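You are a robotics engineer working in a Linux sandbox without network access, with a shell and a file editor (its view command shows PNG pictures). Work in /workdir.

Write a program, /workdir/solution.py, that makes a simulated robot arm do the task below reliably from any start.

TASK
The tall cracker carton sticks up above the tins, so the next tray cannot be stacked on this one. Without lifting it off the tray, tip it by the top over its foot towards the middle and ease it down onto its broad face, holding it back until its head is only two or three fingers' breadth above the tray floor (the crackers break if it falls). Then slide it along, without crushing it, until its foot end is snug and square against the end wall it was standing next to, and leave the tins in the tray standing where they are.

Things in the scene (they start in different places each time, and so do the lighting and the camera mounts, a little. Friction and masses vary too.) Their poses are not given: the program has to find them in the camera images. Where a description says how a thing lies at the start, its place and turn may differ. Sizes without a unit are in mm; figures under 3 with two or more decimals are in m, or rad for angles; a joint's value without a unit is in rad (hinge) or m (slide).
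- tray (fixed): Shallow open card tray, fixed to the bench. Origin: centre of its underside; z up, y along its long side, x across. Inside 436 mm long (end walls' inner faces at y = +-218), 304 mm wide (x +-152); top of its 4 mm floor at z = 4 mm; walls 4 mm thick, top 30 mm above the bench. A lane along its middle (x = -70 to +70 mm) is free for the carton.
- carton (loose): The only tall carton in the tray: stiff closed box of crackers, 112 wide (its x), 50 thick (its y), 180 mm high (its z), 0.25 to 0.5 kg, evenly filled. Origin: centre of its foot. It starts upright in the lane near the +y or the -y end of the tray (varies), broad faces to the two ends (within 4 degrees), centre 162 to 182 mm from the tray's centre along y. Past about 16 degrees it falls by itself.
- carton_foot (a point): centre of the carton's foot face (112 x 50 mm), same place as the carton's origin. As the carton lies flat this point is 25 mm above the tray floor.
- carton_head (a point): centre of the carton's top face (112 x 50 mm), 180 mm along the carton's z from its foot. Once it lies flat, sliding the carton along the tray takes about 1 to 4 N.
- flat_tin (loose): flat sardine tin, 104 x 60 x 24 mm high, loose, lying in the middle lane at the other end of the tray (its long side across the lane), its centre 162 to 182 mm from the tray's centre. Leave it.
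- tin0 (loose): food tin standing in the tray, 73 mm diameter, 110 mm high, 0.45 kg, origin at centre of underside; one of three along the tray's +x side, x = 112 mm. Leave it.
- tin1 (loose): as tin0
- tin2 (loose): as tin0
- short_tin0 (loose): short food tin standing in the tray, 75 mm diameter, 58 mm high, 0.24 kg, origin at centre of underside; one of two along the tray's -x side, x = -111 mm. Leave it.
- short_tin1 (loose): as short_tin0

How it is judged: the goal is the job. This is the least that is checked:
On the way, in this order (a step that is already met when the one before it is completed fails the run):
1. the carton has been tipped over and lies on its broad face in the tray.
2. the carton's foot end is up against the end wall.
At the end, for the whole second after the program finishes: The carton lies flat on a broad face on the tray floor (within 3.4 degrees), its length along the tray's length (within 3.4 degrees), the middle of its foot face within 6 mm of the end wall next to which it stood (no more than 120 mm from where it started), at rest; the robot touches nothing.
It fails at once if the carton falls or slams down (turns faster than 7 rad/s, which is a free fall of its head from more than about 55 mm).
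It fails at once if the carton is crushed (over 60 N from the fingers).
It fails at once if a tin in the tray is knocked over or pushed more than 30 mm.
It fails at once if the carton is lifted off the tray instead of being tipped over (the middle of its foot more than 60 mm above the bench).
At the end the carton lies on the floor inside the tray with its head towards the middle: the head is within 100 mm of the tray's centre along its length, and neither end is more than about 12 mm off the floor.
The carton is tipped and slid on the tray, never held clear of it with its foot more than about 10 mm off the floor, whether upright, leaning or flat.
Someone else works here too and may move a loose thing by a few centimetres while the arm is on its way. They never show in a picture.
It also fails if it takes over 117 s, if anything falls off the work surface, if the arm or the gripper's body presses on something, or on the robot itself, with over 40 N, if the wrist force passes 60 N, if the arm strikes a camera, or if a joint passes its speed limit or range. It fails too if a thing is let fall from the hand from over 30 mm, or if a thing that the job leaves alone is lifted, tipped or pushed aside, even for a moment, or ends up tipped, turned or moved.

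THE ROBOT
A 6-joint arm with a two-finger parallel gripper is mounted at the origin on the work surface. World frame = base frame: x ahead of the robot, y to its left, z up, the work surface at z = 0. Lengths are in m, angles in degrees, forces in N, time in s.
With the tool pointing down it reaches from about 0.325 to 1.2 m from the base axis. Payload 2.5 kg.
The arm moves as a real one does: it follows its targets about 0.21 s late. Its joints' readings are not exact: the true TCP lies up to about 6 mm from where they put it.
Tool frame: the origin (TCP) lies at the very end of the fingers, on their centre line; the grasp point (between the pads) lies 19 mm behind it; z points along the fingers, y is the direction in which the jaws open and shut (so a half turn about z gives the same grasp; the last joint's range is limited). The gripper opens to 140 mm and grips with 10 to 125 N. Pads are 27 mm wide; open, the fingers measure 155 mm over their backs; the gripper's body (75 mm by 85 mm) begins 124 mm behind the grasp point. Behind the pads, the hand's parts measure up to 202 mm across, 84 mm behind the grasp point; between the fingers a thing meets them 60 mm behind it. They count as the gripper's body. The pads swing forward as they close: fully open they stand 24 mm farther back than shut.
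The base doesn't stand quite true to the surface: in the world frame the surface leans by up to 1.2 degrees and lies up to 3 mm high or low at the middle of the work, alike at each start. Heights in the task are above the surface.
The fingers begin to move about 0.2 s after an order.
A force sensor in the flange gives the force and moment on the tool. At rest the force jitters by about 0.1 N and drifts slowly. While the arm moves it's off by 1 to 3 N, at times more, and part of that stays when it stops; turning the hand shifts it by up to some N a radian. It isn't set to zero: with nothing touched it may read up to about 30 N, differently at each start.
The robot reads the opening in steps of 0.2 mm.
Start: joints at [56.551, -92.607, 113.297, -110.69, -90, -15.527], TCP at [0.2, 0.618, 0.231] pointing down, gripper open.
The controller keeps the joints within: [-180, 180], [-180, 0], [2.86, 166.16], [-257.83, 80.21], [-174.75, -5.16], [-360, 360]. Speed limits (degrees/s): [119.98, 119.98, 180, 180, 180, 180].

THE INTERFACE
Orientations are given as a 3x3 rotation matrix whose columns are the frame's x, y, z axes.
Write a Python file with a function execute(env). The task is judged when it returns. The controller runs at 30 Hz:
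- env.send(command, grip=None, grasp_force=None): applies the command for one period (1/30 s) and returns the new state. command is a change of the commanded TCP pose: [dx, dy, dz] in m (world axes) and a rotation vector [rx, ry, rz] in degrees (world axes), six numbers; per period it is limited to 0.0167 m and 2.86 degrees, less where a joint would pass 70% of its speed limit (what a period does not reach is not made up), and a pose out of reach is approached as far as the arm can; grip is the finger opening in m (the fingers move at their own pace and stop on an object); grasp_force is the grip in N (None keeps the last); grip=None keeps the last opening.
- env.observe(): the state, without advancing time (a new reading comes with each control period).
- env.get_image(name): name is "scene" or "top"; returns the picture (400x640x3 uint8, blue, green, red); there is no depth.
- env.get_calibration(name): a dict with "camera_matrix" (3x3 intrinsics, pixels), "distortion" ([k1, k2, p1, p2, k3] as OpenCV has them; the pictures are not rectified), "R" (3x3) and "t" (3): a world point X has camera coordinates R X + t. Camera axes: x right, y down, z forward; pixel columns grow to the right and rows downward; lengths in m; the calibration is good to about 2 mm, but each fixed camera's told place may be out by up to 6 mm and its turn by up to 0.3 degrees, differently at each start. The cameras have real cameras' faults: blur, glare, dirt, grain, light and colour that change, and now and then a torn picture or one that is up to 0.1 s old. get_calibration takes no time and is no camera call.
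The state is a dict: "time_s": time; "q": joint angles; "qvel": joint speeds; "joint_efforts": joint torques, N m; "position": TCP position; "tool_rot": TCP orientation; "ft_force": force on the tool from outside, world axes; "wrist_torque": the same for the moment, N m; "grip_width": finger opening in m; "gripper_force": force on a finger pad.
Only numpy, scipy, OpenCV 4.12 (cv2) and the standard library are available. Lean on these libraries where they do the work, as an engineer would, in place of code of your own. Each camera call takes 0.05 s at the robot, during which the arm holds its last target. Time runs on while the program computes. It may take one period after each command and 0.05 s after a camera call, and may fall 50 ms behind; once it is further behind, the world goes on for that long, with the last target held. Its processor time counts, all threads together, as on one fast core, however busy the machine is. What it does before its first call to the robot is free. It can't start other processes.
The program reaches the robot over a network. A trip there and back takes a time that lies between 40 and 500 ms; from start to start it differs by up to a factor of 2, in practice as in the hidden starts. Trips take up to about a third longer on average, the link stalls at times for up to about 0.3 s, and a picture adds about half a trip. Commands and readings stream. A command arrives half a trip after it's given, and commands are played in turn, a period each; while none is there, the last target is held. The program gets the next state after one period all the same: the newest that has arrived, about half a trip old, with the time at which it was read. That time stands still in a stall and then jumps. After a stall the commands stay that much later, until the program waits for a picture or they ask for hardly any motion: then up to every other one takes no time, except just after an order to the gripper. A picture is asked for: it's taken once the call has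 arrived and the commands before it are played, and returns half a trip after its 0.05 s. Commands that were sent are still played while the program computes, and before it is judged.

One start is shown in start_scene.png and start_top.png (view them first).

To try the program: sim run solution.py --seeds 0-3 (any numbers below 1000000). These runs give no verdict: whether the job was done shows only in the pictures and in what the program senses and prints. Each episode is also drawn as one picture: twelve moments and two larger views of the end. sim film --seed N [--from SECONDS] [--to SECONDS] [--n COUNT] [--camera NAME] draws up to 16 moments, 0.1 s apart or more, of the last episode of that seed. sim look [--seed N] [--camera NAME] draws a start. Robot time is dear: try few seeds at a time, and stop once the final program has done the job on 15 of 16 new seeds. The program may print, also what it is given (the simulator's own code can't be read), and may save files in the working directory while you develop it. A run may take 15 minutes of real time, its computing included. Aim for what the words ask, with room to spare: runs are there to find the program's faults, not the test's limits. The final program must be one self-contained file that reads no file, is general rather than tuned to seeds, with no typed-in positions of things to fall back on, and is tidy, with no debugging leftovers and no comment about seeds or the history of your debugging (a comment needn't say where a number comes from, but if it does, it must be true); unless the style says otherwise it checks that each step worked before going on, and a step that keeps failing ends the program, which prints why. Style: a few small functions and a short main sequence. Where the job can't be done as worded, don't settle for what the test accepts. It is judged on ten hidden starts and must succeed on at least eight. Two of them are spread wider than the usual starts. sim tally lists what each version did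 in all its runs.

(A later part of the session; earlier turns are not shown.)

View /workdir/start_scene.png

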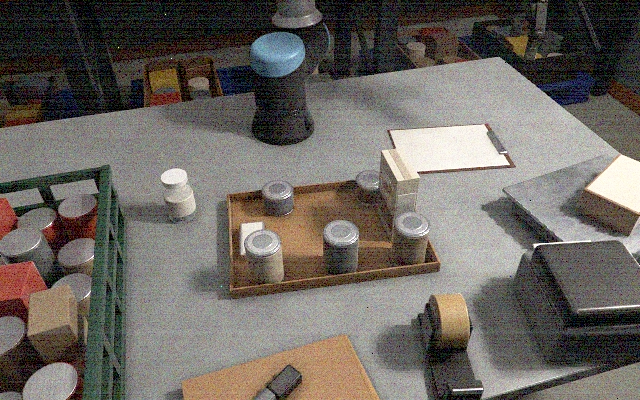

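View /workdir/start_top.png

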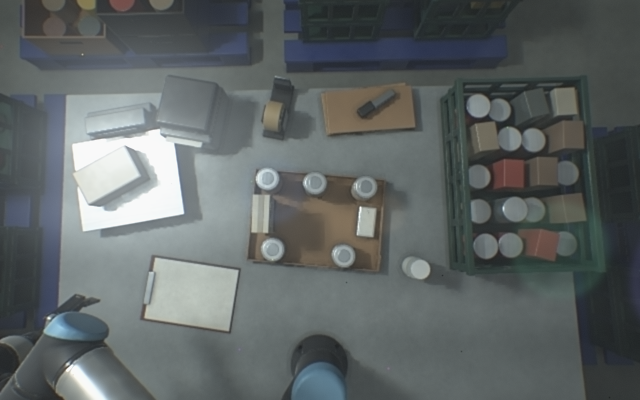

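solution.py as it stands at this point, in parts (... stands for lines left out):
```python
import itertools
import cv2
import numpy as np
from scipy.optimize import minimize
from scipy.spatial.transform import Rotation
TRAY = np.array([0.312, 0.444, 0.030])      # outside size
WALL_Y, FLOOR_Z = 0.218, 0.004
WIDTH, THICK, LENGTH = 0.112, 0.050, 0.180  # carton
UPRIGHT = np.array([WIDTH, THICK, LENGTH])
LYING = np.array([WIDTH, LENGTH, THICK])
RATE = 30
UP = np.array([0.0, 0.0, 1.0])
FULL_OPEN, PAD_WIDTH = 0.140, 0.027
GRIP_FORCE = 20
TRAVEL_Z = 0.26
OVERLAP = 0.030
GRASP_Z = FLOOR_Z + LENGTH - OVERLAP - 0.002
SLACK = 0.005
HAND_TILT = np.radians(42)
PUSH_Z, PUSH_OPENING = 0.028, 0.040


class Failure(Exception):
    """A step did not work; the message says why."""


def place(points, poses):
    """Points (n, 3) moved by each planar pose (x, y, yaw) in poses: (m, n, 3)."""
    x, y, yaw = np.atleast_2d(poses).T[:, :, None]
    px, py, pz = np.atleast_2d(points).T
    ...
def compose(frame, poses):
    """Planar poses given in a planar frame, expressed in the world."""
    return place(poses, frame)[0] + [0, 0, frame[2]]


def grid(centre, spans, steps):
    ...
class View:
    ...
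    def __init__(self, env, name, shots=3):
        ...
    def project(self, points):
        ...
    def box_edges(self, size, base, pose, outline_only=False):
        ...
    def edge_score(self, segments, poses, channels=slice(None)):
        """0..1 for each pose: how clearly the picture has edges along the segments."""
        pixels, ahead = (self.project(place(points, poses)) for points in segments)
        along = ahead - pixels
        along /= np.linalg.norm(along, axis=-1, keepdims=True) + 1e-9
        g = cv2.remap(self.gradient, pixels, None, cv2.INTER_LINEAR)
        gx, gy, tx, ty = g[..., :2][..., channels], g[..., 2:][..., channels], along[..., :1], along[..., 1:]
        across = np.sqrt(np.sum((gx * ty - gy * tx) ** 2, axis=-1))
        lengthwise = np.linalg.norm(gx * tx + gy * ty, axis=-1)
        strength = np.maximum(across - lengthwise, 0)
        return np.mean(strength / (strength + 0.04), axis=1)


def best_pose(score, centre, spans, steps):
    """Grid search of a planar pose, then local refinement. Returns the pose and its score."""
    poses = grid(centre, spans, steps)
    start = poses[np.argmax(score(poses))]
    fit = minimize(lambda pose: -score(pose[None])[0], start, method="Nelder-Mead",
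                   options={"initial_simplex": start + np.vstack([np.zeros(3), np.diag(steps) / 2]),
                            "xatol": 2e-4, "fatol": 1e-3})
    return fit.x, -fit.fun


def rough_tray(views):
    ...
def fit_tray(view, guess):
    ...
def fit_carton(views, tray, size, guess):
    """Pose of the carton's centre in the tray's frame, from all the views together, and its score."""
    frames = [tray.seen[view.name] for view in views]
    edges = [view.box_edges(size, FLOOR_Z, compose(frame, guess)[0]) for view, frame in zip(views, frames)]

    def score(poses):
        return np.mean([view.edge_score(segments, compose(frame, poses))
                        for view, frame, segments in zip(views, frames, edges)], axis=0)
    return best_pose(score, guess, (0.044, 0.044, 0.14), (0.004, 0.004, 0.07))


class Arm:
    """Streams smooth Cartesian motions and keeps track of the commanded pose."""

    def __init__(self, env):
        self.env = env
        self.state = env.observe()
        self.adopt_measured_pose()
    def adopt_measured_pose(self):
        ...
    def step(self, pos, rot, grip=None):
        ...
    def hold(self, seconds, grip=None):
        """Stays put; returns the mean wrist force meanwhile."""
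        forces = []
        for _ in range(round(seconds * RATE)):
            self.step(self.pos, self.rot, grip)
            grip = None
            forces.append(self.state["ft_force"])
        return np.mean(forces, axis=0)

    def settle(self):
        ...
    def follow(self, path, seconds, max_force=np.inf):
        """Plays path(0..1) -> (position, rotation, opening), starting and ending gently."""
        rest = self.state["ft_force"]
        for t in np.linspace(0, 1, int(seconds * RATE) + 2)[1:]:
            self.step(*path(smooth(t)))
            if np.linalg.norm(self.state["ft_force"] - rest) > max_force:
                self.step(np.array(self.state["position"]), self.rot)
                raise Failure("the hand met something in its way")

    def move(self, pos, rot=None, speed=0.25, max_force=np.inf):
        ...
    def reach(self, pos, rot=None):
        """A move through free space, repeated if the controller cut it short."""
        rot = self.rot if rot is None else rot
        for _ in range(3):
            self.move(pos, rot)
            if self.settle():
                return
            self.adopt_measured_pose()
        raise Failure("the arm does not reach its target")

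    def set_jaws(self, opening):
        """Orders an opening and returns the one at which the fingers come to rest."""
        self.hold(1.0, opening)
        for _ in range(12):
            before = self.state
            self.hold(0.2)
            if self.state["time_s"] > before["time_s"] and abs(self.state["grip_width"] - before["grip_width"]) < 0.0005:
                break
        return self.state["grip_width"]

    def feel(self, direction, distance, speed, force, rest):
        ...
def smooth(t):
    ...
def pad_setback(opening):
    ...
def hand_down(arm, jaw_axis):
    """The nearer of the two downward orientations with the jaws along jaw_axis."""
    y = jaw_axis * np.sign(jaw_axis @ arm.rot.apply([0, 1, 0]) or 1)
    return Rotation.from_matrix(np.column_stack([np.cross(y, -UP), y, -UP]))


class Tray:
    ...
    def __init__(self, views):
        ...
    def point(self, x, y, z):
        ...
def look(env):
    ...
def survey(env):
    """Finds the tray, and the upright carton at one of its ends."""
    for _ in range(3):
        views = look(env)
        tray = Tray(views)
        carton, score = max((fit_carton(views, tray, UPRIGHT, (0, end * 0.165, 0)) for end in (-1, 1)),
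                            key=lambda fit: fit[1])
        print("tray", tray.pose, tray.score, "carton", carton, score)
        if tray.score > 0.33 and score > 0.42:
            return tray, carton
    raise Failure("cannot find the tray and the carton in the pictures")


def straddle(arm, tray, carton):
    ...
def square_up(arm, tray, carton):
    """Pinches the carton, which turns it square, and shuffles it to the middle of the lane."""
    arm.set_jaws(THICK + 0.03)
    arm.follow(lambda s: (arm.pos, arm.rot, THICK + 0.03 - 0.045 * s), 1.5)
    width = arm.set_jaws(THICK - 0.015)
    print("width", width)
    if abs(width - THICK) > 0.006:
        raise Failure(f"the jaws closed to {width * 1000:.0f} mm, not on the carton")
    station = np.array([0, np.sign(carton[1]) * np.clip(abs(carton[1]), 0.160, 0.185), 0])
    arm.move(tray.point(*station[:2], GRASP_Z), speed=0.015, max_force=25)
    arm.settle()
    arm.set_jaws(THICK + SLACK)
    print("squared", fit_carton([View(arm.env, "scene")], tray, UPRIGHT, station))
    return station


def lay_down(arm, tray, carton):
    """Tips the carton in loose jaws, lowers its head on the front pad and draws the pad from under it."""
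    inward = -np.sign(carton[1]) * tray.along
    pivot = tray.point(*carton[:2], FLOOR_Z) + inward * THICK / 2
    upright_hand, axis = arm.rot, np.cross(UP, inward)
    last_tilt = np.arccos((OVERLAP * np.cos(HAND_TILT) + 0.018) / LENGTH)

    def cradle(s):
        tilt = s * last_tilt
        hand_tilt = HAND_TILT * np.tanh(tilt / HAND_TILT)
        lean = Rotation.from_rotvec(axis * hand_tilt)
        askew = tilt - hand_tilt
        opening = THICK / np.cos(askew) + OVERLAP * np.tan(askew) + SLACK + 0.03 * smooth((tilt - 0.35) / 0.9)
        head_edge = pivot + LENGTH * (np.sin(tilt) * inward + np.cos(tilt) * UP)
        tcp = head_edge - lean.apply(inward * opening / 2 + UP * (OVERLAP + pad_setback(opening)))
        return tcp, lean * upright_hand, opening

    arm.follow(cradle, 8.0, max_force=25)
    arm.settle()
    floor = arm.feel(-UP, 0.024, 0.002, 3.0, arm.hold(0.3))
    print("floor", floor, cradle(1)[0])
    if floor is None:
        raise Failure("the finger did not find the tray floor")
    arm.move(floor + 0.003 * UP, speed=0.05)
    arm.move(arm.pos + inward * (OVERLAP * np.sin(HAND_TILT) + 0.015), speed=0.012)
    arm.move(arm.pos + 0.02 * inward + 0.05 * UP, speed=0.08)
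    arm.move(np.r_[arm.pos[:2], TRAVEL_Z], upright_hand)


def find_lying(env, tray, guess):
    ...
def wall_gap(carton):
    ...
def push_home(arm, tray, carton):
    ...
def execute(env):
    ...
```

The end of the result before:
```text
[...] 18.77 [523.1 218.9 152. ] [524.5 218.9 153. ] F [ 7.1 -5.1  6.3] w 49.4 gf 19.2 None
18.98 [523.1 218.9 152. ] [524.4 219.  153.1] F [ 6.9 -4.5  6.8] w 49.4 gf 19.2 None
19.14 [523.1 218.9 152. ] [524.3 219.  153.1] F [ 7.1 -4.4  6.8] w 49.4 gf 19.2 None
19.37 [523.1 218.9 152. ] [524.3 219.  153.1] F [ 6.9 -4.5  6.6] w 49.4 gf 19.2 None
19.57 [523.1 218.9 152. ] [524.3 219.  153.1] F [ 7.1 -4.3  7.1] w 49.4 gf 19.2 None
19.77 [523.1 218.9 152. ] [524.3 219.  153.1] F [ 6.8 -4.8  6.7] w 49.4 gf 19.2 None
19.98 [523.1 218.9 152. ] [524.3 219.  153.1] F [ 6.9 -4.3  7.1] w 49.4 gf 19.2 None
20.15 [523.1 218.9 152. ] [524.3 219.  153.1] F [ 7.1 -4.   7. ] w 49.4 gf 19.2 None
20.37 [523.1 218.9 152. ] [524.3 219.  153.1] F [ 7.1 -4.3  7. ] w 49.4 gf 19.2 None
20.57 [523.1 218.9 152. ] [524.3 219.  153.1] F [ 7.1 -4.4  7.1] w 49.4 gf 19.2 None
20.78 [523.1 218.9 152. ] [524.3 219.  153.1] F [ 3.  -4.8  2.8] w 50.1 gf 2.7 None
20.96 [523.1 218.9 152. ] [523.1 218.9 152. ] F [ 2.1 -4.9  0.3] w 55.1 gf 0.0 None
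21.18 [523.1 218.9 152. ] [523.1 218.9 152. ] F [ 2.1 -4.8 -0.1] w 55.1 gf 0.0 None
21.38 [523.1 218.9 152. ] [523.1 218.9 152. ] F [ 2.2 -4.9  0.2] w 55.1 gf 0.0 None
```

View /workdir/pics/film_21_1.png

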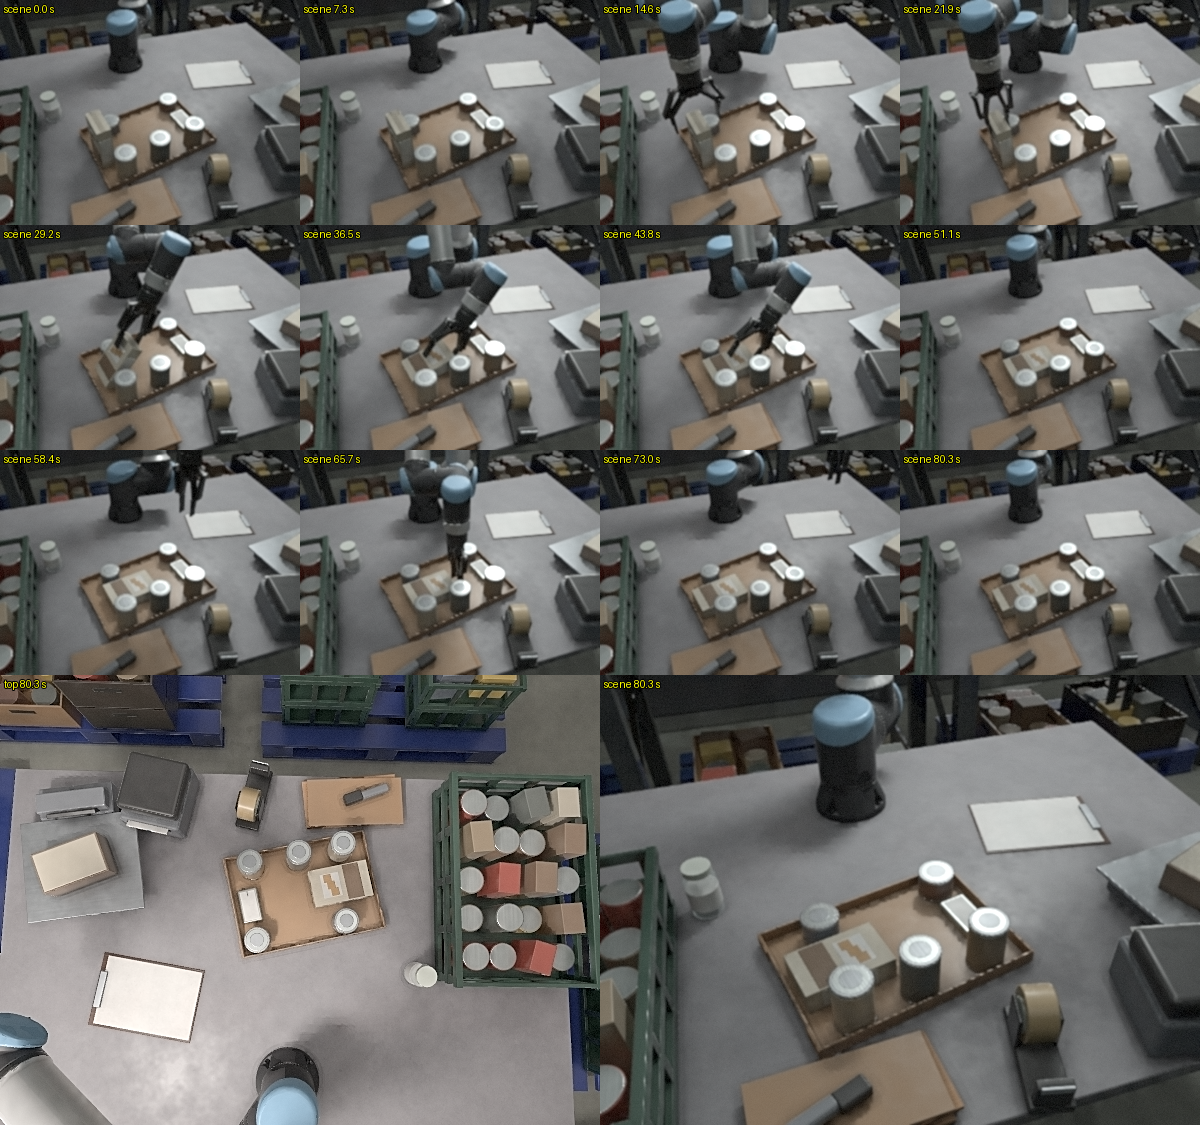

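```bash
cd /workdir; cat > solution.py <<'E'
"""Lays the tall cracker carton down in its tray and slides it against the end wall.

The tray and the carton are found by fitting their box edges to both cameras' pictures.
The hand pinches the carton's top to square it in the lane, tips it in loosened jaws, lowers
its head on the sloping front pad, draws the pad away, and pushes the carton home by feel.

Planar poses are (x, y, yaw). The carton's is that of its centre in the tray's frame.
Units: m, rad, N, s.
"""
import itertools

import cv2
import numpy as np
from scipy.optimize import minimize
from scipy.spatial.transform import Rotation

TRAY = np.array([0.312, 0.444, 0.030])       # outside size
WALL_Y, FLOOR_Z = 0.218, 0.004
WIDTH, THICK, LENGTH = 0.112, 0.050, 0.180   # the carton
UPRIGHT = np.array([WIDTH, THICK, LENGTH])
LYING = np.array([WIDTH, LENGTH, THICK])

RATE = 30
UP = np.array([0.0, 0.0, 1.0])
FULL_OPEN, PAD_WIDTH, PAD_SWING = 0.140, 0.027, 0.024

GRIP_FORCE = 20
TRAVEL_Z = 0.26              # clears the upright carton
OVERLAP = 0.030              # how far the pads reach past the carton's head
GRASP_Z = FLOOR_Z + LENGTH - OVERLAP - 0.002
SLACK = 0.005                # play of the carton in the loosened jaws
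HAND_TILT = np.radians(42)   # the hand follows the carton up to about this tilt
PUSH_Z, PUSH_OPENING, STANDOFF = 0.028, 0.040, 0.022
PUSH_RISE = 0.025            # steeper than the bench can lean, so the pads never wedge the carton down
MIN_SCORE = 0.35             # least edge score at which a thing counts as seen
LAST_PUSH_TIME = 82          # a push begun later would overrun the time allowed


class Failure(Exception):
    """A step did not work; the message says why."""


# ---------------------------------------------------------------- seeing

def place(points, poses):
    """Points (n, 3) moved by each of m planar poses: (m, n, 3)."""
    x, y, yaw = np.atleast_2d(poses).T[:, :, None]
    px, py, pz = np.atleast_2d(points).T
    c, s = np.cos(yaw), np.sin(yaw)
    return np.stack([x + c * px - s * py, y + s * px + c * py, pz + 0 * x], axis=-1)


def compose(frame, poses):
    """Planar poses given in a planar frame, expressed in the world."""
    return place(poses, frame)[0] + [0, 0, frame[2]]


class View:
    """One camera's projection and its picture, as maps of brownness and of gradients."""

    def __init__(self, env, name):
        cal = env.get_calibration(name)
        self.name = name
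        self.matrix = cal["camera_matrix"] @ np.column_stack([cal["R"], cal["t"]])
        self.eye = -cal["R"].T @ cal["t"]
        picture = np.median([env.get_image(name) for _ in range(3)], axis=0).astype(np.float32)
        picture = cv2.undistort(picture, cal["camera_matrix"], cal["distortion"])
        blue, green, red = cv2.split(cv2.GaussianBlur(picture, (0, 0), 0.7))
        grey = (blue + green + red) / 3
        level = cv2.GaussianBlur(grey, (0, 0), 4) + 25
        warmth = np.log((red + 10) / (blue + 10))
        self.brown = np.clip((warmth - np.median(warmth) - 0.05) / 0.25, 0, 1)
        self.grey_gradient = self.gradient(grey) / level[..., None]
        self.warmth_gradient = self.gradient(warmth)

    @staticmethod
    def gradient(channel):
        return np.dstack([cv2.Sobel(channel, -1, dx, 1 - dx, scale=1 / 8) for dx in (1, 0)])

    def project(self, points):
        p = points @ self.matrix[:, :3].T + self.matrix[:, 3]
        return (p[..., :2] / p[..., 2:]).astype(np.float32)

    def box_edges(self, size, base, pose, outline_only=False):
        """Short segments (2, n, 3), in a box's frame, along those of its edges that face the camera."""
        centre = np.array([0, 0, base + size[2] / 2])
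        eye = place(self.eye - [pose[0], pose[1], 0], [0, 0, -pose[2]])[0, 0] - centre
        segments = []
        for axis, signs in itertools.product(range(3), itertools.product((-1, 1), repeat=2)):
            others = [a for a in range(3) if a != axis]
            faces_seen = np.sum(signs * eye[others] > size[others] / 2)
            if faces_seen == 0 or (outline_only and faces_seen == 2):
                continue
            middle, along = centre.copy(), np.eye(3)[axis]
            middle[others] += signs * size[others] / 2
            ends = self.project(place(middle + np.outer([-0.5, 0.5], along * size), pose))[0]
            count = int(np.linalg.norm(ends[1] - ends[0]) / 3)
            points = middle + np.outer(np.linspace(-0.5, 0.5, count + 2)[1:-1], along * size)
            segments.append([points, points + 0.002 * along])
        return np.concatenate(segments, axis=1)

    def edge_score(self, segments, poses, colour_only=False):
        """0..1 for each pose: how clearly the picture has edges along the segments."""
        pixels, ahead = (self.project(place(points, poses)) for points in segments)
        tx, ty = np.moveaxis(ahead - pixels, -1, 0)
        across = lengthwise = 0
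        for gradient in [self.warmth_gradient] + ([] if colour_only else [self.grey_gradient]):
            gx, gy = cv2.split(cv2.remap(gradient, pixels, None, cv2.INTER_LINEAR))
            across, lengthwise = np.hypot(across, gx * ty - gy * tx), np.hypot(lengthwise, gx * tx + gy * ty)
        strength = np.maximum(across - lengthwise, 0) / np.hypot(tx, ty)
        return np.mean(strength / (strength + 0.04), axis=1)


def best_pose(score, centre, spans, steps):
    """Grid search for a planar pose, then local refinement. Returns the pose and its score."""
    axes = [c + np.arange(-span, span + step / 2, step) for c, span, step in zip(centre, spans, steps)]
    poses = np.stack(np.meshgrid(*axes), axis=-1).reshape(-1, 3)
    start = poses[np.argmax(score(poses))]
    simplex = start + np.vstack([np.zeros(3), np.diag(steps) / 2])
    fit = minimize(lambda pose: -score(pose[None])[0], start, method="Nelder-Mead",
                   options={"initial_simplex": simplex, "xatol": 2e-4, "fatol": 1e-3})
    return fit.x, -fit.fun


def rough_tray(views):
    """Best match, within the arm's reach, of a tray-sized outline that is brown inside only."""
    cell, rim, half = 0.008, 0.024, 40
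    xs, ys = np.arange(0.0, 1.2, cell), np.arange(-0.7, 0.7, cell)
    plane = np.stack(np.meshgrid(xs, ys, [TRAY[2] / 2], indexing="ij"), axis=-1)[:, :, 0]
    brown = sum(cv2.remap(view.brown, view.project(plane), None, cv2.INTER_LINEAR) for view in views)
    offsets = cell * np.mgrid[-half:half + 1, -half:half + 1, :1].reshape(3, -1).T
    matches = []
    for yaw in np.radians(np.arange(-44, 45, 2)):
        outside = np.max(np.abs(place(offsets, [0, 0, -yaw])[0, :, :2]) - TRAY[:2] / 2, axis=1)
        inner, outer = (outside < 0) & (outside > -rim), (outside > 0) & (outside < rim)
        kernel = (inner / inner.sum() - outer / outer.sum()).reshape(2 * half + 1, -1)
        _, value, _, (j, i) = cv2.minMaxLoc(cv2.filter2D(brown, -1, kernel))
        matches.append((value, xs[i], ys[j], yaw))
    return np.array(max(matches)[1:])


def fit_tray(view, guess):
    edges = view.box_edges(TRAY, 0, guess, outline_only=True)
    return best_pose(lambda poses: view.edge_score(edges, poses, colour_only=True),
                     guess, (0.028, 0.028, 0.045), (0.004, 0.004, 0.015))


class Tray:
    """The tray's pose as each camera sees it, which absorbs that camera's error; the arm goes by their mean."""

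    def __init__(self, views):
        guess = rough_tray(views)
        poses, scores = zip(*(fit_tray(view, guess) for view in views))
        self.seen = {view.name: pose for view, pose in zip(views, poses)}
        self.pose = np.mean(poses, axis=0)
        self.found = np.mean(scores) > MIN_SCORE and np.all(np.ptp(poses, axis=0) < (0.025, 0.025, 0.04))
        self.across, self.along = place(np.eye(3)[:2], [0, 0, self.pose[2]])[0]

    def point(self, x, y, z):
        return place([x, y, z], self.pose)[0, 0]


def fit_carton(views, tray, size, guess):
    """The carton's pose near a guess, from all the views together, and its score."""
    frames = [tray.seen[view.name] for view in views]
    edges = [view.box_edges(size, FLOOR_Z, compose(frame, guess)[0]) for view, frame in zip(views, frames)]

    def score(poses):
        return np.mean([view.edge_score(segments, compose(frame, poses))
                        for view, frame, segments in zip(views, frames, edges)], axis=0)
    return best_pose(score, guess, (0.048, 0.048, 0.14), (0.004, 0.004, 0.07))


def look(env):
    return [View(env, "top"), View(env, "scene")]


def survey(env):
    """Finds the tray, and the upright carton at one of its ends."""
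    for _ in range(3):
        views = look(env)
        tray = Tray(views)
        ends = [fit_carton(views, tray, UPRIGHT, (0, end * (WALL_Y - THICK), 0)) for end in (-1, 1)]
        carton, score = max(ends, key=lambda fit: fit[1])
        if tray.found and score > MIN_SCORE:
            return tray, carton
    raise Failure("cannot find the tray and the upright carton in the pictures")


def find_carton(env, tray, size, guess, cameras=("top", "scene")):
    for _ in range(3):
        carton, score = fit_carton([View(env, name) for name in cameras], tray, size, guess)
        if score > MIN_SCORE:
            return carton
    raise Failure(f"the carton is not to be seen {'upright' if size is UPRIGHT else 'lying flat'} in the lane")


def wall_gap(lying):
    return WALL_Y - abs(lying[1]) - LENGTH / 2


def describe(carton):
    return f"x {carton[0] * 1000:.0f} mm, y {carton[1] * 1000:.0f} mm, turned {np.degrees(carton[2]):.1f} deg"


# ---------------------------------------------------------------- moving

def smooth(t):
    t = np.clip(t, 0, 1)
    return t * t * (3 - 2 * t)


class Arm:
    """Streams smooth Cartesian motions and keeps track of the commanded pose."""

    def __init__(self, env):
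        self.env = env
        self.state = env.observe()
        self.adopt_measured_pose()

    def adopt_measured_pose(self):
        self.pos = np.array(self.state["position"])
        self.rot = Rotation.from_matrix(self.state["tool_rot"])

    def step(self, pos, rot, opening=None):
        turn = (rot * self.rot.inv()).as_rotvec(degrees=True)
        self.state = self.env.send(np.r_[pos - self.pos, turn], opening, GRIP_FORCE)
        self.pos, self.rot = pos, rot

    def hold(self, seconds):
        """Stays put; returns the mean wrist force meanwhile."""
        forces = []
        for _ in range(round(seconds * RATE)):
            self.step(self.pos, self.rot)
            forces.append(self.state["ft_force"])
        return np.mean(forces, axis=0)

    def settle(self):
        """Waits for the readings to show the arm at rest at its target; tells whether they do."""
        for _ in range(20):
            self.hold(0.1)
            there = np.linalg.norm(self.state["position"] - self.pos) < 0.0015
            if there and np.abs(self.state["qvel"]).max() < 0.7:
                return True
        return False

    def follow(self, path, seconds, max_force=np.inf):
        """Plays path(0..1) -> (position, rotation[, opening]), starting and ending gently."""
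        rest = self.state["ft_force"]
        for t in np.linspace(0, 1, int(seconds * RATE) + 2)[1:]:
            self.step(*path(smooth(t)))
            if np.linalg.norm(self.state["ft_force"] - rest) > max_force:
                self.move(np.array(self.state["position"]))
                raise Failure("the hand met something in its way")

    def move(self, pos, rot=None, speed=0.25, max_force=np.inf):
        start, start_rot = self.pos, self.rot
        turn = ((start_rot if rot is None else rot) * start_rot.inv()).as_rotvec()
        seconds = max(np.linalg.norm(pos - start) / speed, np.linalg.norm(turn) / 0.7) + 0.3
        self.follow(lambda s: (start + s * (pos - start), Rotation.from_rotvec(s * turn) * start_rot),
                    seconds, max_force)

    def reach(self, pos, rot=None):
        """A move through free space, repeated if the controller cut it short."""
        rot = self.rot if rot is None else rot
        for _ in range(3):
            self.move(pos, rot)
            if self.settle():
                return
            self.adopt_measured_pose()
        raise Failure("the arm does not reach its target")

    def feel(self, direction, distance, speed, force):
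        """Creeps on until the resistance has grown by `force`; tells whether it has."""
        self.settle()
        rest = self.hold(0.3)
        for _ in range(int(distance / speed * RATE)):
            self.step(self.pos + direction * speed / RATE, self.rot)
            if (rest - self.state["ft_force"]) @ direction > force:
                return True
        return False

    def set_jaws(self, opening):
        """Orders an opening and returns the one at which the fingers come to rest."""
        self.step(self.pos, self.rot, opening)
        self.hold(1.0)
        for _ in range(12):
            before = self.state
            self.hold(0.2)
            fresh = self.state["time_s"] > before["time_s"]
            if fresh and abs(self.state["grip_width"] - before["grip_width"]) < 0.0005:
                break
        return self.state["grip_width"]

    def pointing_down(self, jaw_axis):
        """The nearer of the two downward orientations with the jaws along jaw_axis."""
        y = jaw_axis if jaw_axis @ self.rot.apply([0, 1, 0]) > 0 else -jaw_axis
        return Rotation.from_matrix(np.column_stack([np.cross(y, -UP), y, -UP]))


# ---------------------------------------------------------------- the job

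def approach(arm, tray, size, carton, target, rot):
    """Goes to target(carton) and looks again from the side, following the carton if it has been moved."""
    for _ in range(4):
        arm.reach(target(carton), rot)
        seen = find_carton(arm.env, tray, size, carton, ["scene"])
        if np.linalg.norm((seen - carton)[:2]) < 0.010:
            return carton
        carton = seen
        print("The carton has moved to", describe(carton))
    raise Failure("the carton does not stay put")


def straddle(arm, tray, carton):
    """Brings the open jaws down round the carton's top."""
    rot = arm.pointing_down(tray.along)
    arm.move(np.r_[arm.pos[:2], TRAVEL_Z])
    arm.move(tray.point(*carton[:2], TRAVEL_Z), rot)
    for z in (FLOOR_Z + LENGTH + 0.025, GRASP_Z):
        carton = approach(arm, tray, UPRIGHT, carton, lambda pose: tray.point(*pose[:2], z), rot)
    return carton


def pinch(arm):
    """Closes slowly on the carton's broad faces, which turns it square to the jaws."""
    wide = min(arm.state["grip_width"], THICK + 0.035)
    arm.follow(lambda s: (arm.pos, arm.rot, wide + s * (THICK - 0.010 - wide)), 1.8)
    width = arm.set_jaws(THICK - 0.015)
    if abs(width - THICK) > 0.006:
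        raise Failure(f"the jaws closed to {width * 1000:.0f} mm, not on the carton")


def drag(arm, tray, shift):
    """Slides the pinched carton, rocked slightly onto its trailing edge so that its foot cannot jam."""
    ahead = tray.across if shift @ tray.across > 0 else -tray.across
    start, start_rot = arm.pos, arm.rot
    heel = np.r_[start[:2], FLOOR_Z] - ahead * WIDTH / 2

    def path(s):
        rock = Rotation.from_rotvec(np.cross(ahead, UP) * 0.025 * smooth(min(s, 1 - s) / 0.3))
        return heel + rock.apply(start - heel) + shift * smooth((s - 0.25) / 0.5), rock * start_rot

    arm.follow(path, 2.5 + np.linalg.norm(shift) / 0.012, max_force=25)


def square_up(arm, tray, carton):
    """Stands the carton square in the middle of the lane, with room to lie down, and loosens the jaws."""
    wall_room = np.clip(WALL_Y - abs(carton[1]), 0.030, 0.058)
    station = np.array([0, np.sign(carton[1]) * (WALL_Y - wall_room), 0])
    for _ in range(3):
        pinch(arm)
        drag(arm, tray, tray.point(*station[:2], 0) - tray.point(*carton[:2], 0))
        arm.set_jaws(THICK + SLACK)
        carton = find_carton(arm.env, tray, UPRIGHT, station, ["scene"])
        print("Squared up at", describe(carton))
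        if abs(carton[0]) < 0.009:
            return station
        carton[1] = station[1]
        arm.set_jaws(THICK + 0.035)
        arm.reach(tray.point(*carton[:2], GRASP_Z))
    raise Failure("cannot stand the carton in the middle of the lane")


def lay_down(arm, tray, carton):
    """Tips the carton in loose jaws, lowers its head on the front pad and draws the pad from under it."""
    end = np.sign(carton[1])
    inward = -end * tray.along
    pivot = tray.point(*carton[:2], FLOOR_Z) + inward * THICK / 2
    hand_down = arm.rot
    last_tilt = np.arccos((OVERLAP * np.cos(HAND_TILT) + 0.019) / LENGTH)

    def cradle(s):
        """Keeps the head's front edge on the front pad; the jaws open as the carton outturns the hand."""
        tilt = s * last_tilt
        hand_tilt = HAND_TILT * np.tanh(tilt / HAND_TILT)
        lean = Rotation.from_rotvec(np.cross(UP, inward) * hand_tilt)
        askew = tilt - hand_tilt
        play = SLACK + 0.03 * smooth((tilt - 0.35) / 0.9)
        opening = THICK / np.cos(askew) + OVERLAP * np.tan(askew) + play
        setback = PAD_SWING * (opening / FULL_OPEN) ** 2.4
        head_edge = pivot + LENGTH * (np.sin(tilt) * inward + np.cos(tilt) * UP)
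        return head_edge - lean.apply(inward * opening / 2 + UP * (OVERLAP + setback)), lean * hand_down, opening

    arm.follow(cradle, 8.0, max_force=20)
    if arm.feel(-UP, 0.006, 0.002, 3.0):
        arm.move(arm.state["position"] + 0.003 * UP)
    held = arm.state["gripper_force"] > 0.1
    print("Head lowered on the finger" if held else "The head has left the finger early")
    arm.move(arm.pos + inward * (OVERLAP * np.sin(HAND_TILT) + 0.015), speed=0.012)
    arm.move(arm.pos + 0.015 * inward + 0.05 * UP, speed=0.08)
    arm.move(np.r_[arm.pos[:2], TRAVEL_Z], hand_down)
    return carton - [0, end * (THICK + LENGTH) / 2, 0]


def push_home(arm, tray, carton):
    """Pushes the head with both fingers side by side; tells whether the foot was felt to meet the wall."""
    end = np.sign(carton[1])
    push = end * tray.along + PUSH_RISE * UP

    def behind_head(pose, z):
        x, y, _ = place([0, -end * ((LENGTH + PAD_WIDTH) / 2 + STANDOFF), 0], pose)[0, 0]
        return tray.point(x, y, z)

    rot = arm.pointing_down(tray.across)
    arm.step(arm.pos, arm.rot, PUSH_OPENING)
    arm.reach(behind_head(carton, TRAVEL_Z), rot)
    carton = approach(arm, tray, LYING, carton, lambda pose: behind_head(pose, FLOOR_Z + THICK + 0.03), rot)
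    arm.move(behind_head(carton, PUSH_Z), speed=0.05, max_force=15)
    arm.move(arm.pos + push * (STANDOFF + wall_gap(carton) - 0.013), speed=0.03, max_force=25)
    felt = arm.feel(push, 0.032, 0.003, 8.0)
    arm.move(arm.pos - 0.015 * push, speed=0.03)
    arm.move(np.r_[arm.pos[:2], TRAVEL_Z])
    return felt


def slide_to_wall(arm, tray, carton, park):
    """Pushes until both the wrist and the cameras find the carton snug and square."""
    while arm.state["time_s"] < LAST_PUSH_TIME:
        felt = push_home(arm, tray, carton)
        arm.reach(park)
        home = (carton[0], np.sign(carton[1]) * (WALL_Y - LENGTH / 2), 0)
        carton = find_carton(arm.env, tray, LYING, home)
        print(f"Pushed to {describe(carton)}; gap {wall_gap(carton) * 1000:.0f} mm, wall {'felt' if felt else 'not felt'}")
        if felt and wall_gap(carton) < 0.006 and abs(carton[2]) < np.radians(3):
            return
        arm.hold(0.1)
    raise Failure("the carton is not snug and square against the wall, and there is no time for another push")


def execute(env):
    cv2.setNumThreads(1)
    arm = Arm(env)
    park = np.r_[arm.pos[:2], TRAVEL_Z]   # the arm starts clear of both cameras' view of the tray
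    try:
        tray, carton = survey(env)
        print("Upright at", describe(carton))
        carton = straddle(arm, tray, carton)
        carton = square_up(arm, tray, carton)
        carton = lay_down(arm, tray, carton)
        arm.reach(park)
        carton = find_carton(env, tray, LYING, carton)
        print("Lying at", describe(carton))
        slide_to_wall(arm, tray, carton, park)
        print("Done")
    except Failure as failure:
        print("Stopped:", failure)
E
cat > tv2.py <<'E'
import pickle,glob,time,sys
from solution import *
np.set_printoptions(precision=1,suppress=True)
U=np.array([1000,1000,57.3])
class Env:
    def __init__(s,d): s.d=d;s.i=0
    def get_calibration(s,n): return s.d['cal'][n]
    def get_image(s,n): s.i+=1; assert s.d['img'][s.i-1][0]==n; return s.d['img'][s.i-1][2]
for f in sys.argv[1:]:
    d=pickle.load(open(f,'rb'));e=Env(d)
    tray,c=survey(e);e.i=len(d['img'])-12
    end=np.sign(c[1])
    for g in (c-[c[0],end*.115,c[2]],(0,end*.128,0)):
        vs=look(e);j,sj=fit_carton(vs,tray,LYING,g);t,st=fit_carton(vs[:1],tray,LYING,j);s,ss=fit_carton(vs[1:],tray,LYING,j)
        print(f[-10:],j*U,'%.2f'%sj,'top',(t-j)*U,'%.2f'%st,'scene',(s-j)*U,'%.2f'%ss, 'upright? %.2f'%fit_carton(vs[1:],tray,UPRIGHT,c)[1])
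    e.i=0;print('  lying? %.2f'%fit_carton(look(e),tray,LYING,c-[0,end*.115,0])[1])
E
python3 tv2.py data/r_*.pkl
```

```text
405101.pkl [-1.  57.9 -0.1] 0.65 top [-0.1 -2.  -0.7] 0.71 scene [-0.1  1.   0.2] 0.62 upright? 0.30
405101.pkl [ -1.9 127.3  -0.8] 0.58 top [ 0.4 -1.3  0.3] 0.71 scene [-1.9  2.7  1.8] 0.49 upright? 0.31
  lying? 0.26
546602.pkl [-2.1 57.4  1. ] 0.68 top [-1.2 -4.3 -0.5] 0.83 scene [ 3.8  1.1 -0.5] 0.60 upright? 0.22
546602.pkl [ -0.  128.4   0.5] 0.59 top [-1.5 -3.5 -0.5] 0.82 scene [ 1.7  3.7 -1.4] 0.46 upright? 0.24
  lying? 0.22
547928.pkl [  0.9 -68.   -0.9] 0.59 top [-1.9 -1.1 -0. ] 0.78 scene [ 2.7  0.1 -0. ] 0.47 upright? 0.31
547928.pkl [   4.  -114.3   -0.2] 0.67 top [-2.9  0.4 -0.4] 0.79 scene [ 1.1 -0.4 -0.1] 0.60 upright? 0.33
  lying? 0.23
548685.pkl [  7.  -64.9  -1.6] 0.64 top [3.6 0.9 0.8] 0.83 scene [-1.  25.6 -0.3] 0.55 upright? 0.37
548685.pkl [   9.5 -122.4    0.2] 0.69 top [ 2.6  1.1 -0.7] 0.82 scene [-2.2 -0.4  0.1] 0.64 upright? 0.30
  lying? 0.20
551540.pkl [  3.  -51.9  -1.9] 0.67 top [ 0.5  1.3 -0.5] 0.81 scene [-2.1 -0.3  0.3] 0.56 upright? 0.28
551540.pkl [   6.5 -124.6   -0.8] 0.71 top [1.  3.1 0.5] 0.81 scene [-1.7 -1.  -0.2] 0.67 upright? 0.35
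  lying? 0.26
651441.pkl [ 3.1 64.5 -0.6] 0.63 top [-0.4 -0.8  0.7] 0.82 scene [5.5 1.4 0.1] 0.52 upright? 0.28
651441.pkl [  3.6 130.9   1.6] 0.62 top [-1.2 -1.3 -1.2] 0.81 scene [ 4.9  0.9 -1.2] 0.48 upright? 0.29
  lying? 0.24
655572.pkl [-10.1  59.5  -0. ] 0.71 top [ 1.4  0.6 -0.7] 0.82 scene [-0.7 -0.1  0.2] 0.62 upright? 0.26
655572.pkl [-10.7 131.8  -0.3] 0.63 top [ 1.6 -0.2  0.4] 0.80 scene [-1.3  0.2 -0.1] 0.52 upright? 0.25
  lying? 0.26
```

```bash
cd /workdir; python3 - <<'E'
s=open('solution.py').read()
def rep(a,b):
    global s
    assert a in s,a
    s=s.replace(a,b)
rep("PUSH_Z, PUSH_OPENING, STANDOFF = 0.028, 0.040, 0.022\n","PUSH_Z = 0.035               # above the flat tin, below the top of the lying carton\nPUSH_OPENING = 0.040\nSTANDOFF = 0.040             # how far behind the head the fingers come down\n")
rep("MIN_SCORE = 0.35             # least edge score at which a thing counts as seen\n","TRAY_SCORE, CARTON_SCORE = 0.30, 0.38   # least edge scores that count as seen\n")
rep("np.mean(scores) > MIN_SCORE","np.mean(scores) > TRAY_SCORE")
rep("score > MIN_SCORE","score > CARTON_SCORE")
a=s.index("def approach"); b=s.index("def straddle")
s=s[:a]+'''def approach(arm, tray, carton, z):
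    """Goes to height z over the carton and looks again, following the carton if it has been moved."""
    for _ in range(4):
        arm.reach(tray.point(*carton[:2], z), arm.pointing_down(tray.along))
        seen = find_carton(arm.env, tray, UPRIGHT, carton, ["scene"])
        if np.linalg.norm((seen - carton)[:2]) < 0.010:
            return carton
        carton = seen
        print("The carton has moved to", describe(carton))
    raise Failure("the carton does not stay put")


def straddle(arm, tray, carton):
    """Brings the open jaws down round the carton's top."""
    arm.move(np.r_[arm.pos[:2], TRAVEL_Z])
    arm.move(tray.point(*carton[:2], TRAVEL_Z), arm.pointing_down(tray.along))
    carton = approach(arm, tray, carton, FLOOR_Z + LENGTH + 0.025)
    return approach(arm, tray, carton, GRASP_Z)


'''+s[s.index("def pinch"):]
a=s.index("\n    def behind_head"); b=s.index("    arm.move(arm.pos + push *")
s=s[:a]+'''    x, y, _ = place([0, -end * ((LENGTH + PAD_WIDTH) / 2 + STANDOFF), 0], carton)[0, 0]
    arm.step(arm.pos, arm.rot, PUSH_OPENING)
    arm.reach(tray.point(x, y, TRAVEL_Z), arm.pointing_down(tray.across))
    arm.move(tray.point(x, y, PUSH_Z), speed=0.1, max_force=20)
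    arm.settle()
'''+s[b:]
open('solution.py','w').write(s)
E
cat solution.py wrap.py > dev.py; sim run dev.py --seeds 1,3,5,9,11,12
```

```text
seed 1: ran (80.14 s, 1.56 s of it while the program computed)
  peaks (forces smoothed over 0.04 s; joint_speed as a share of its limit): {'wrist_N': 30.01, 'joint_speed': 0.47}
  printed:
    4.6 Upright at x 1 mm, y -181 mm, turned -1.1 deg
    25.4 Squared up at x 4 mm, y -177 mm, turned -7.2 deg
    37.3 Head lowered on the finger
    51.4 Lying at x 1 mm, y -68 mm, turned -0.6 deg
    78.5 Pushed to x 1 mm, y -128 mm, turned -0.9 deg; gap 0 mm, wall felt
    78.5 Done
    78.5 /workdir/data/r_20947531.pkl
seed 3: ran (75.13 s, 1.94 s of it while the program computed)
  peaks (forces smoothed over 0.04 s; joint_speed as a share of its limit): {'wrist_N': 21.96, 'joint_speed': 0.39}
  printed:
    4.1 Upright at x 8 mm, y -176 mm, turned -2.9 deg
    24.4 Squared up at x 0 mm, y -179 mm, turned -1.1 deg
    36.1 Head lowered on the finger
    49.5 Lying at x 3 mm, y -64 mm, turned -2.4 deg
    73.6 Pushed to x 4 mm, y -125 mm, turned -0.8 deg; gap 3 mm, wall felt
    73.6 Done
    73.6 /workdir/data/r_20942056.pkl
seed 5: ran (80.43 s, 1.72 s of it while the program computed)
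  peaks (forces smoothed over 0.04 s; joint_speed as a share of its limit): {'wrist_N': 25.04, 'joint_speed': 0.49}
  printed:
    4.8 Upright at x -7 mm, y 173 mm, turned -4.0 deg
    24.4 Squared up at x -2 mm, y 172 mm, turned -3.7 deg
    36.2 Head lowered on the finger
    49.9 Lying at x -7 mm, y 59 mm, turned -1.1 deg
    78.8 Pushed to x -9 mm, y 131 mm, turned -0.9 deg; gap -3 mm, wall felt
    78.8 Done
    78.8 /workdir/data/r_20949431.pkl
seed 9: ran (78.51 s, 1.52 s of it while the program computed)
  peaks (forces smoothed over 0.04 s; joint_speed as a share of its limit): {'wrist_N': 21.35, 'joint_speed': 0.41}
  printed:
    4.4 Upright at x 8 mm, y 180 mm, turned 3.6 deg
    24.1 Squared up at x -2 mm, y 182 mm, turned 3.3 deg
    35.8 Head lowered on the finger
    49.7 Lying at x 3 mm, y 67 mm, turned 1.3 deg
    76.9 Pushed to x 6 mm, y 125 mm, turned -1.0 deg; gap 3 mm, wall felt
    76.9 Done
    76.9 /workdir/data/r_20946031.pkl
seed 11: ran (56.77 s, 2.08 s of it while the program computed)
  peaks (forces smoothed over 0.04 s; joint_speed as a share of its limit): {'wrist_N': 8.16, 'joint_speed': 0.28}
  printed:
    5.5 Upright at x -8 mm, y 180 mm, turned -2.2 deg
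    26.6 Squared up at x -15 mm, y 185 mm, turned -4.5 deg
    39.6 Squared up at x 16 mm, y 178 mm, turned -1.4 deg
    52.6 Squared up at x -12 mm, y 180 mm, turned -0.5 deg
    54.9 Stopped: cannot stand the carton in the middle of the lane
    54.9 /workdir/data/r_21018463.pkl
seed 12: ran (78.87 s, 2.09 s of it while the program computed)
  peaks (forces smoothed over 0.04 s; joint_speed as a share of its limit): {'wrist_N': 24.09, 'joint_speed': 0.42}
  printed:
    3.6 Upright at x 9 mm, y -165 mm, turned -1.5 deg
    13.1 The carton has moved to x 56 mm, y -164 mm, turned -1.1 deg
    16.0 The carton has moved to x 11 mm, y -164 mm, turned -2.0 deg
    28.1 Squared up at x -1 mm, y -160 mm, turned -4.3 deg
    39.8 Head lowered on the finger
    51.9 Lying at x 4 mm, y -53 mm, turned -1.8 deg
    77.4 Pushed to x 6 mm, y -129 mm, turned -0.1 deg; gap -1 mm, wall felt
    77.4 Done
    77.4 /workdir/data/r_21049253.pkl
seed 1 drawn, picture: /workdir/pics/film_27_1.png
seed 3 drawn, picture: /workdir/pics/film_27_3.png
seed 5 drawn, picture: /workdir/pics/film_27_5.png
seed 9 drawn, picture: /workdir/pics/film_27_9.png
seed 11 drawn, picture: /workdir/pics/film_27_11.png
seed 12 drawn, picture: /workdir/pics/film_27_12.png
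6 run
```

```bash
cd /workdir; cat > tv3.py <<'E'
import pickle,glob,time,sys
from solution import *
np.set_printoptions(precision=1,suppress=True)
U=np.array([1000,1000,57.3])
class Env:
    def __init__(s,d): s.d=d;s.i=0
    def get_calibration(s,n): return s.d['cal'][n]
    def get_image(s,n): s.i+=1; assert s.d['img'][s.i-1][0]==n; return s.d['img'][s.i-1][2]
def tile(d,i,v,tray,c,c0,w=110,h=130,k=3):
    im=np.median([x[2] for x in d['img'][i:i+3]],0).astype(np.uint8)
    p=compose(tray.seen[v.name],c)[0]
    u0,v0=(v.project(tray.point(*c0[:2],.13))-[w/2,h/2]).astype(int)
    im=cv2.warpAffine(im,np.array([[k,0,-k*u0],[0,k,-k*v0]],float),(w*k,h*k),flags=cv2.INTER_CUBIC)
    for q in (v.project(place(v.box_edges(UPRIGHT,.004,p)[0],p))[0]-[u0,v0])*k: cv2.circle(im,tuple(np.round(q).astype(int).tolist()),1,(0,0,255),-1)
    return im
if __name__=='__main__':
  rows=[]
  for f in sys.argv[1:]:
    d=pickle.load(open(f,'rb'));e=Env(d)
    tray,c=survey(e);T=[]
    for i in range(3,len(d['img']),3):
        if d['img'][i][0]!='scene' or len(T)==6:break
        e.i=i;v=View(e,'scene');s,sc=fit_carton([v],tray,UPRIGHT,c);print(s*U,'%.2f'%sc,end=' ');T.append(tile(d,i,v,tray,s,c))
    print();rows.append(np.hstack(T+[T[0]*0]*(6-len(T))))
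  cv2.imwrite('z.png',np.vstack(rows))
E
python3 tv3.py data/r_21018463.pkl data/r_21049253.pkl data/r_20947531.pkl data/r_20949431.pkl
```

View /workdir/z.png

```text
[ -6.7 180.1  -2.2] 0.52 [ -6.9 180.1  -2.3] 0.52 [ -6.7 179.7  -2.8] 0.51 [-20.9 188.3  -6.4] 0.51 [ 15.9 177.7  -1.4] 0.52 [-21.5 188.3  -6.2] 0.51 
[   8.9 -163.4   -1.9] 0.54 [   9.1 -163.4   -1.9] 0.51 [  56.3 -164.5   -1.1] 0.48 [  10.8 -163.7   -2.1] 0.50 [  56.1 -164.7   -0.8] 0.48 [  -1.  -160.    -4.4] 0.54 
[   1.7 -181.4   -1. ] 0.62 [   1.5 -181.3   -1.1] 0.58 [   2.5 -181.7   -2.2] 0.58 [   3.3 -182.7   -0.6] 0.56 
[ -6.9 172.6  -4.3] 0.59 [ -5.  171.9  -3.9] 0.57 [ -3.8 172.1  -3.7] 0.57 [ -0.8 171.1  -3.5] 0.56
```

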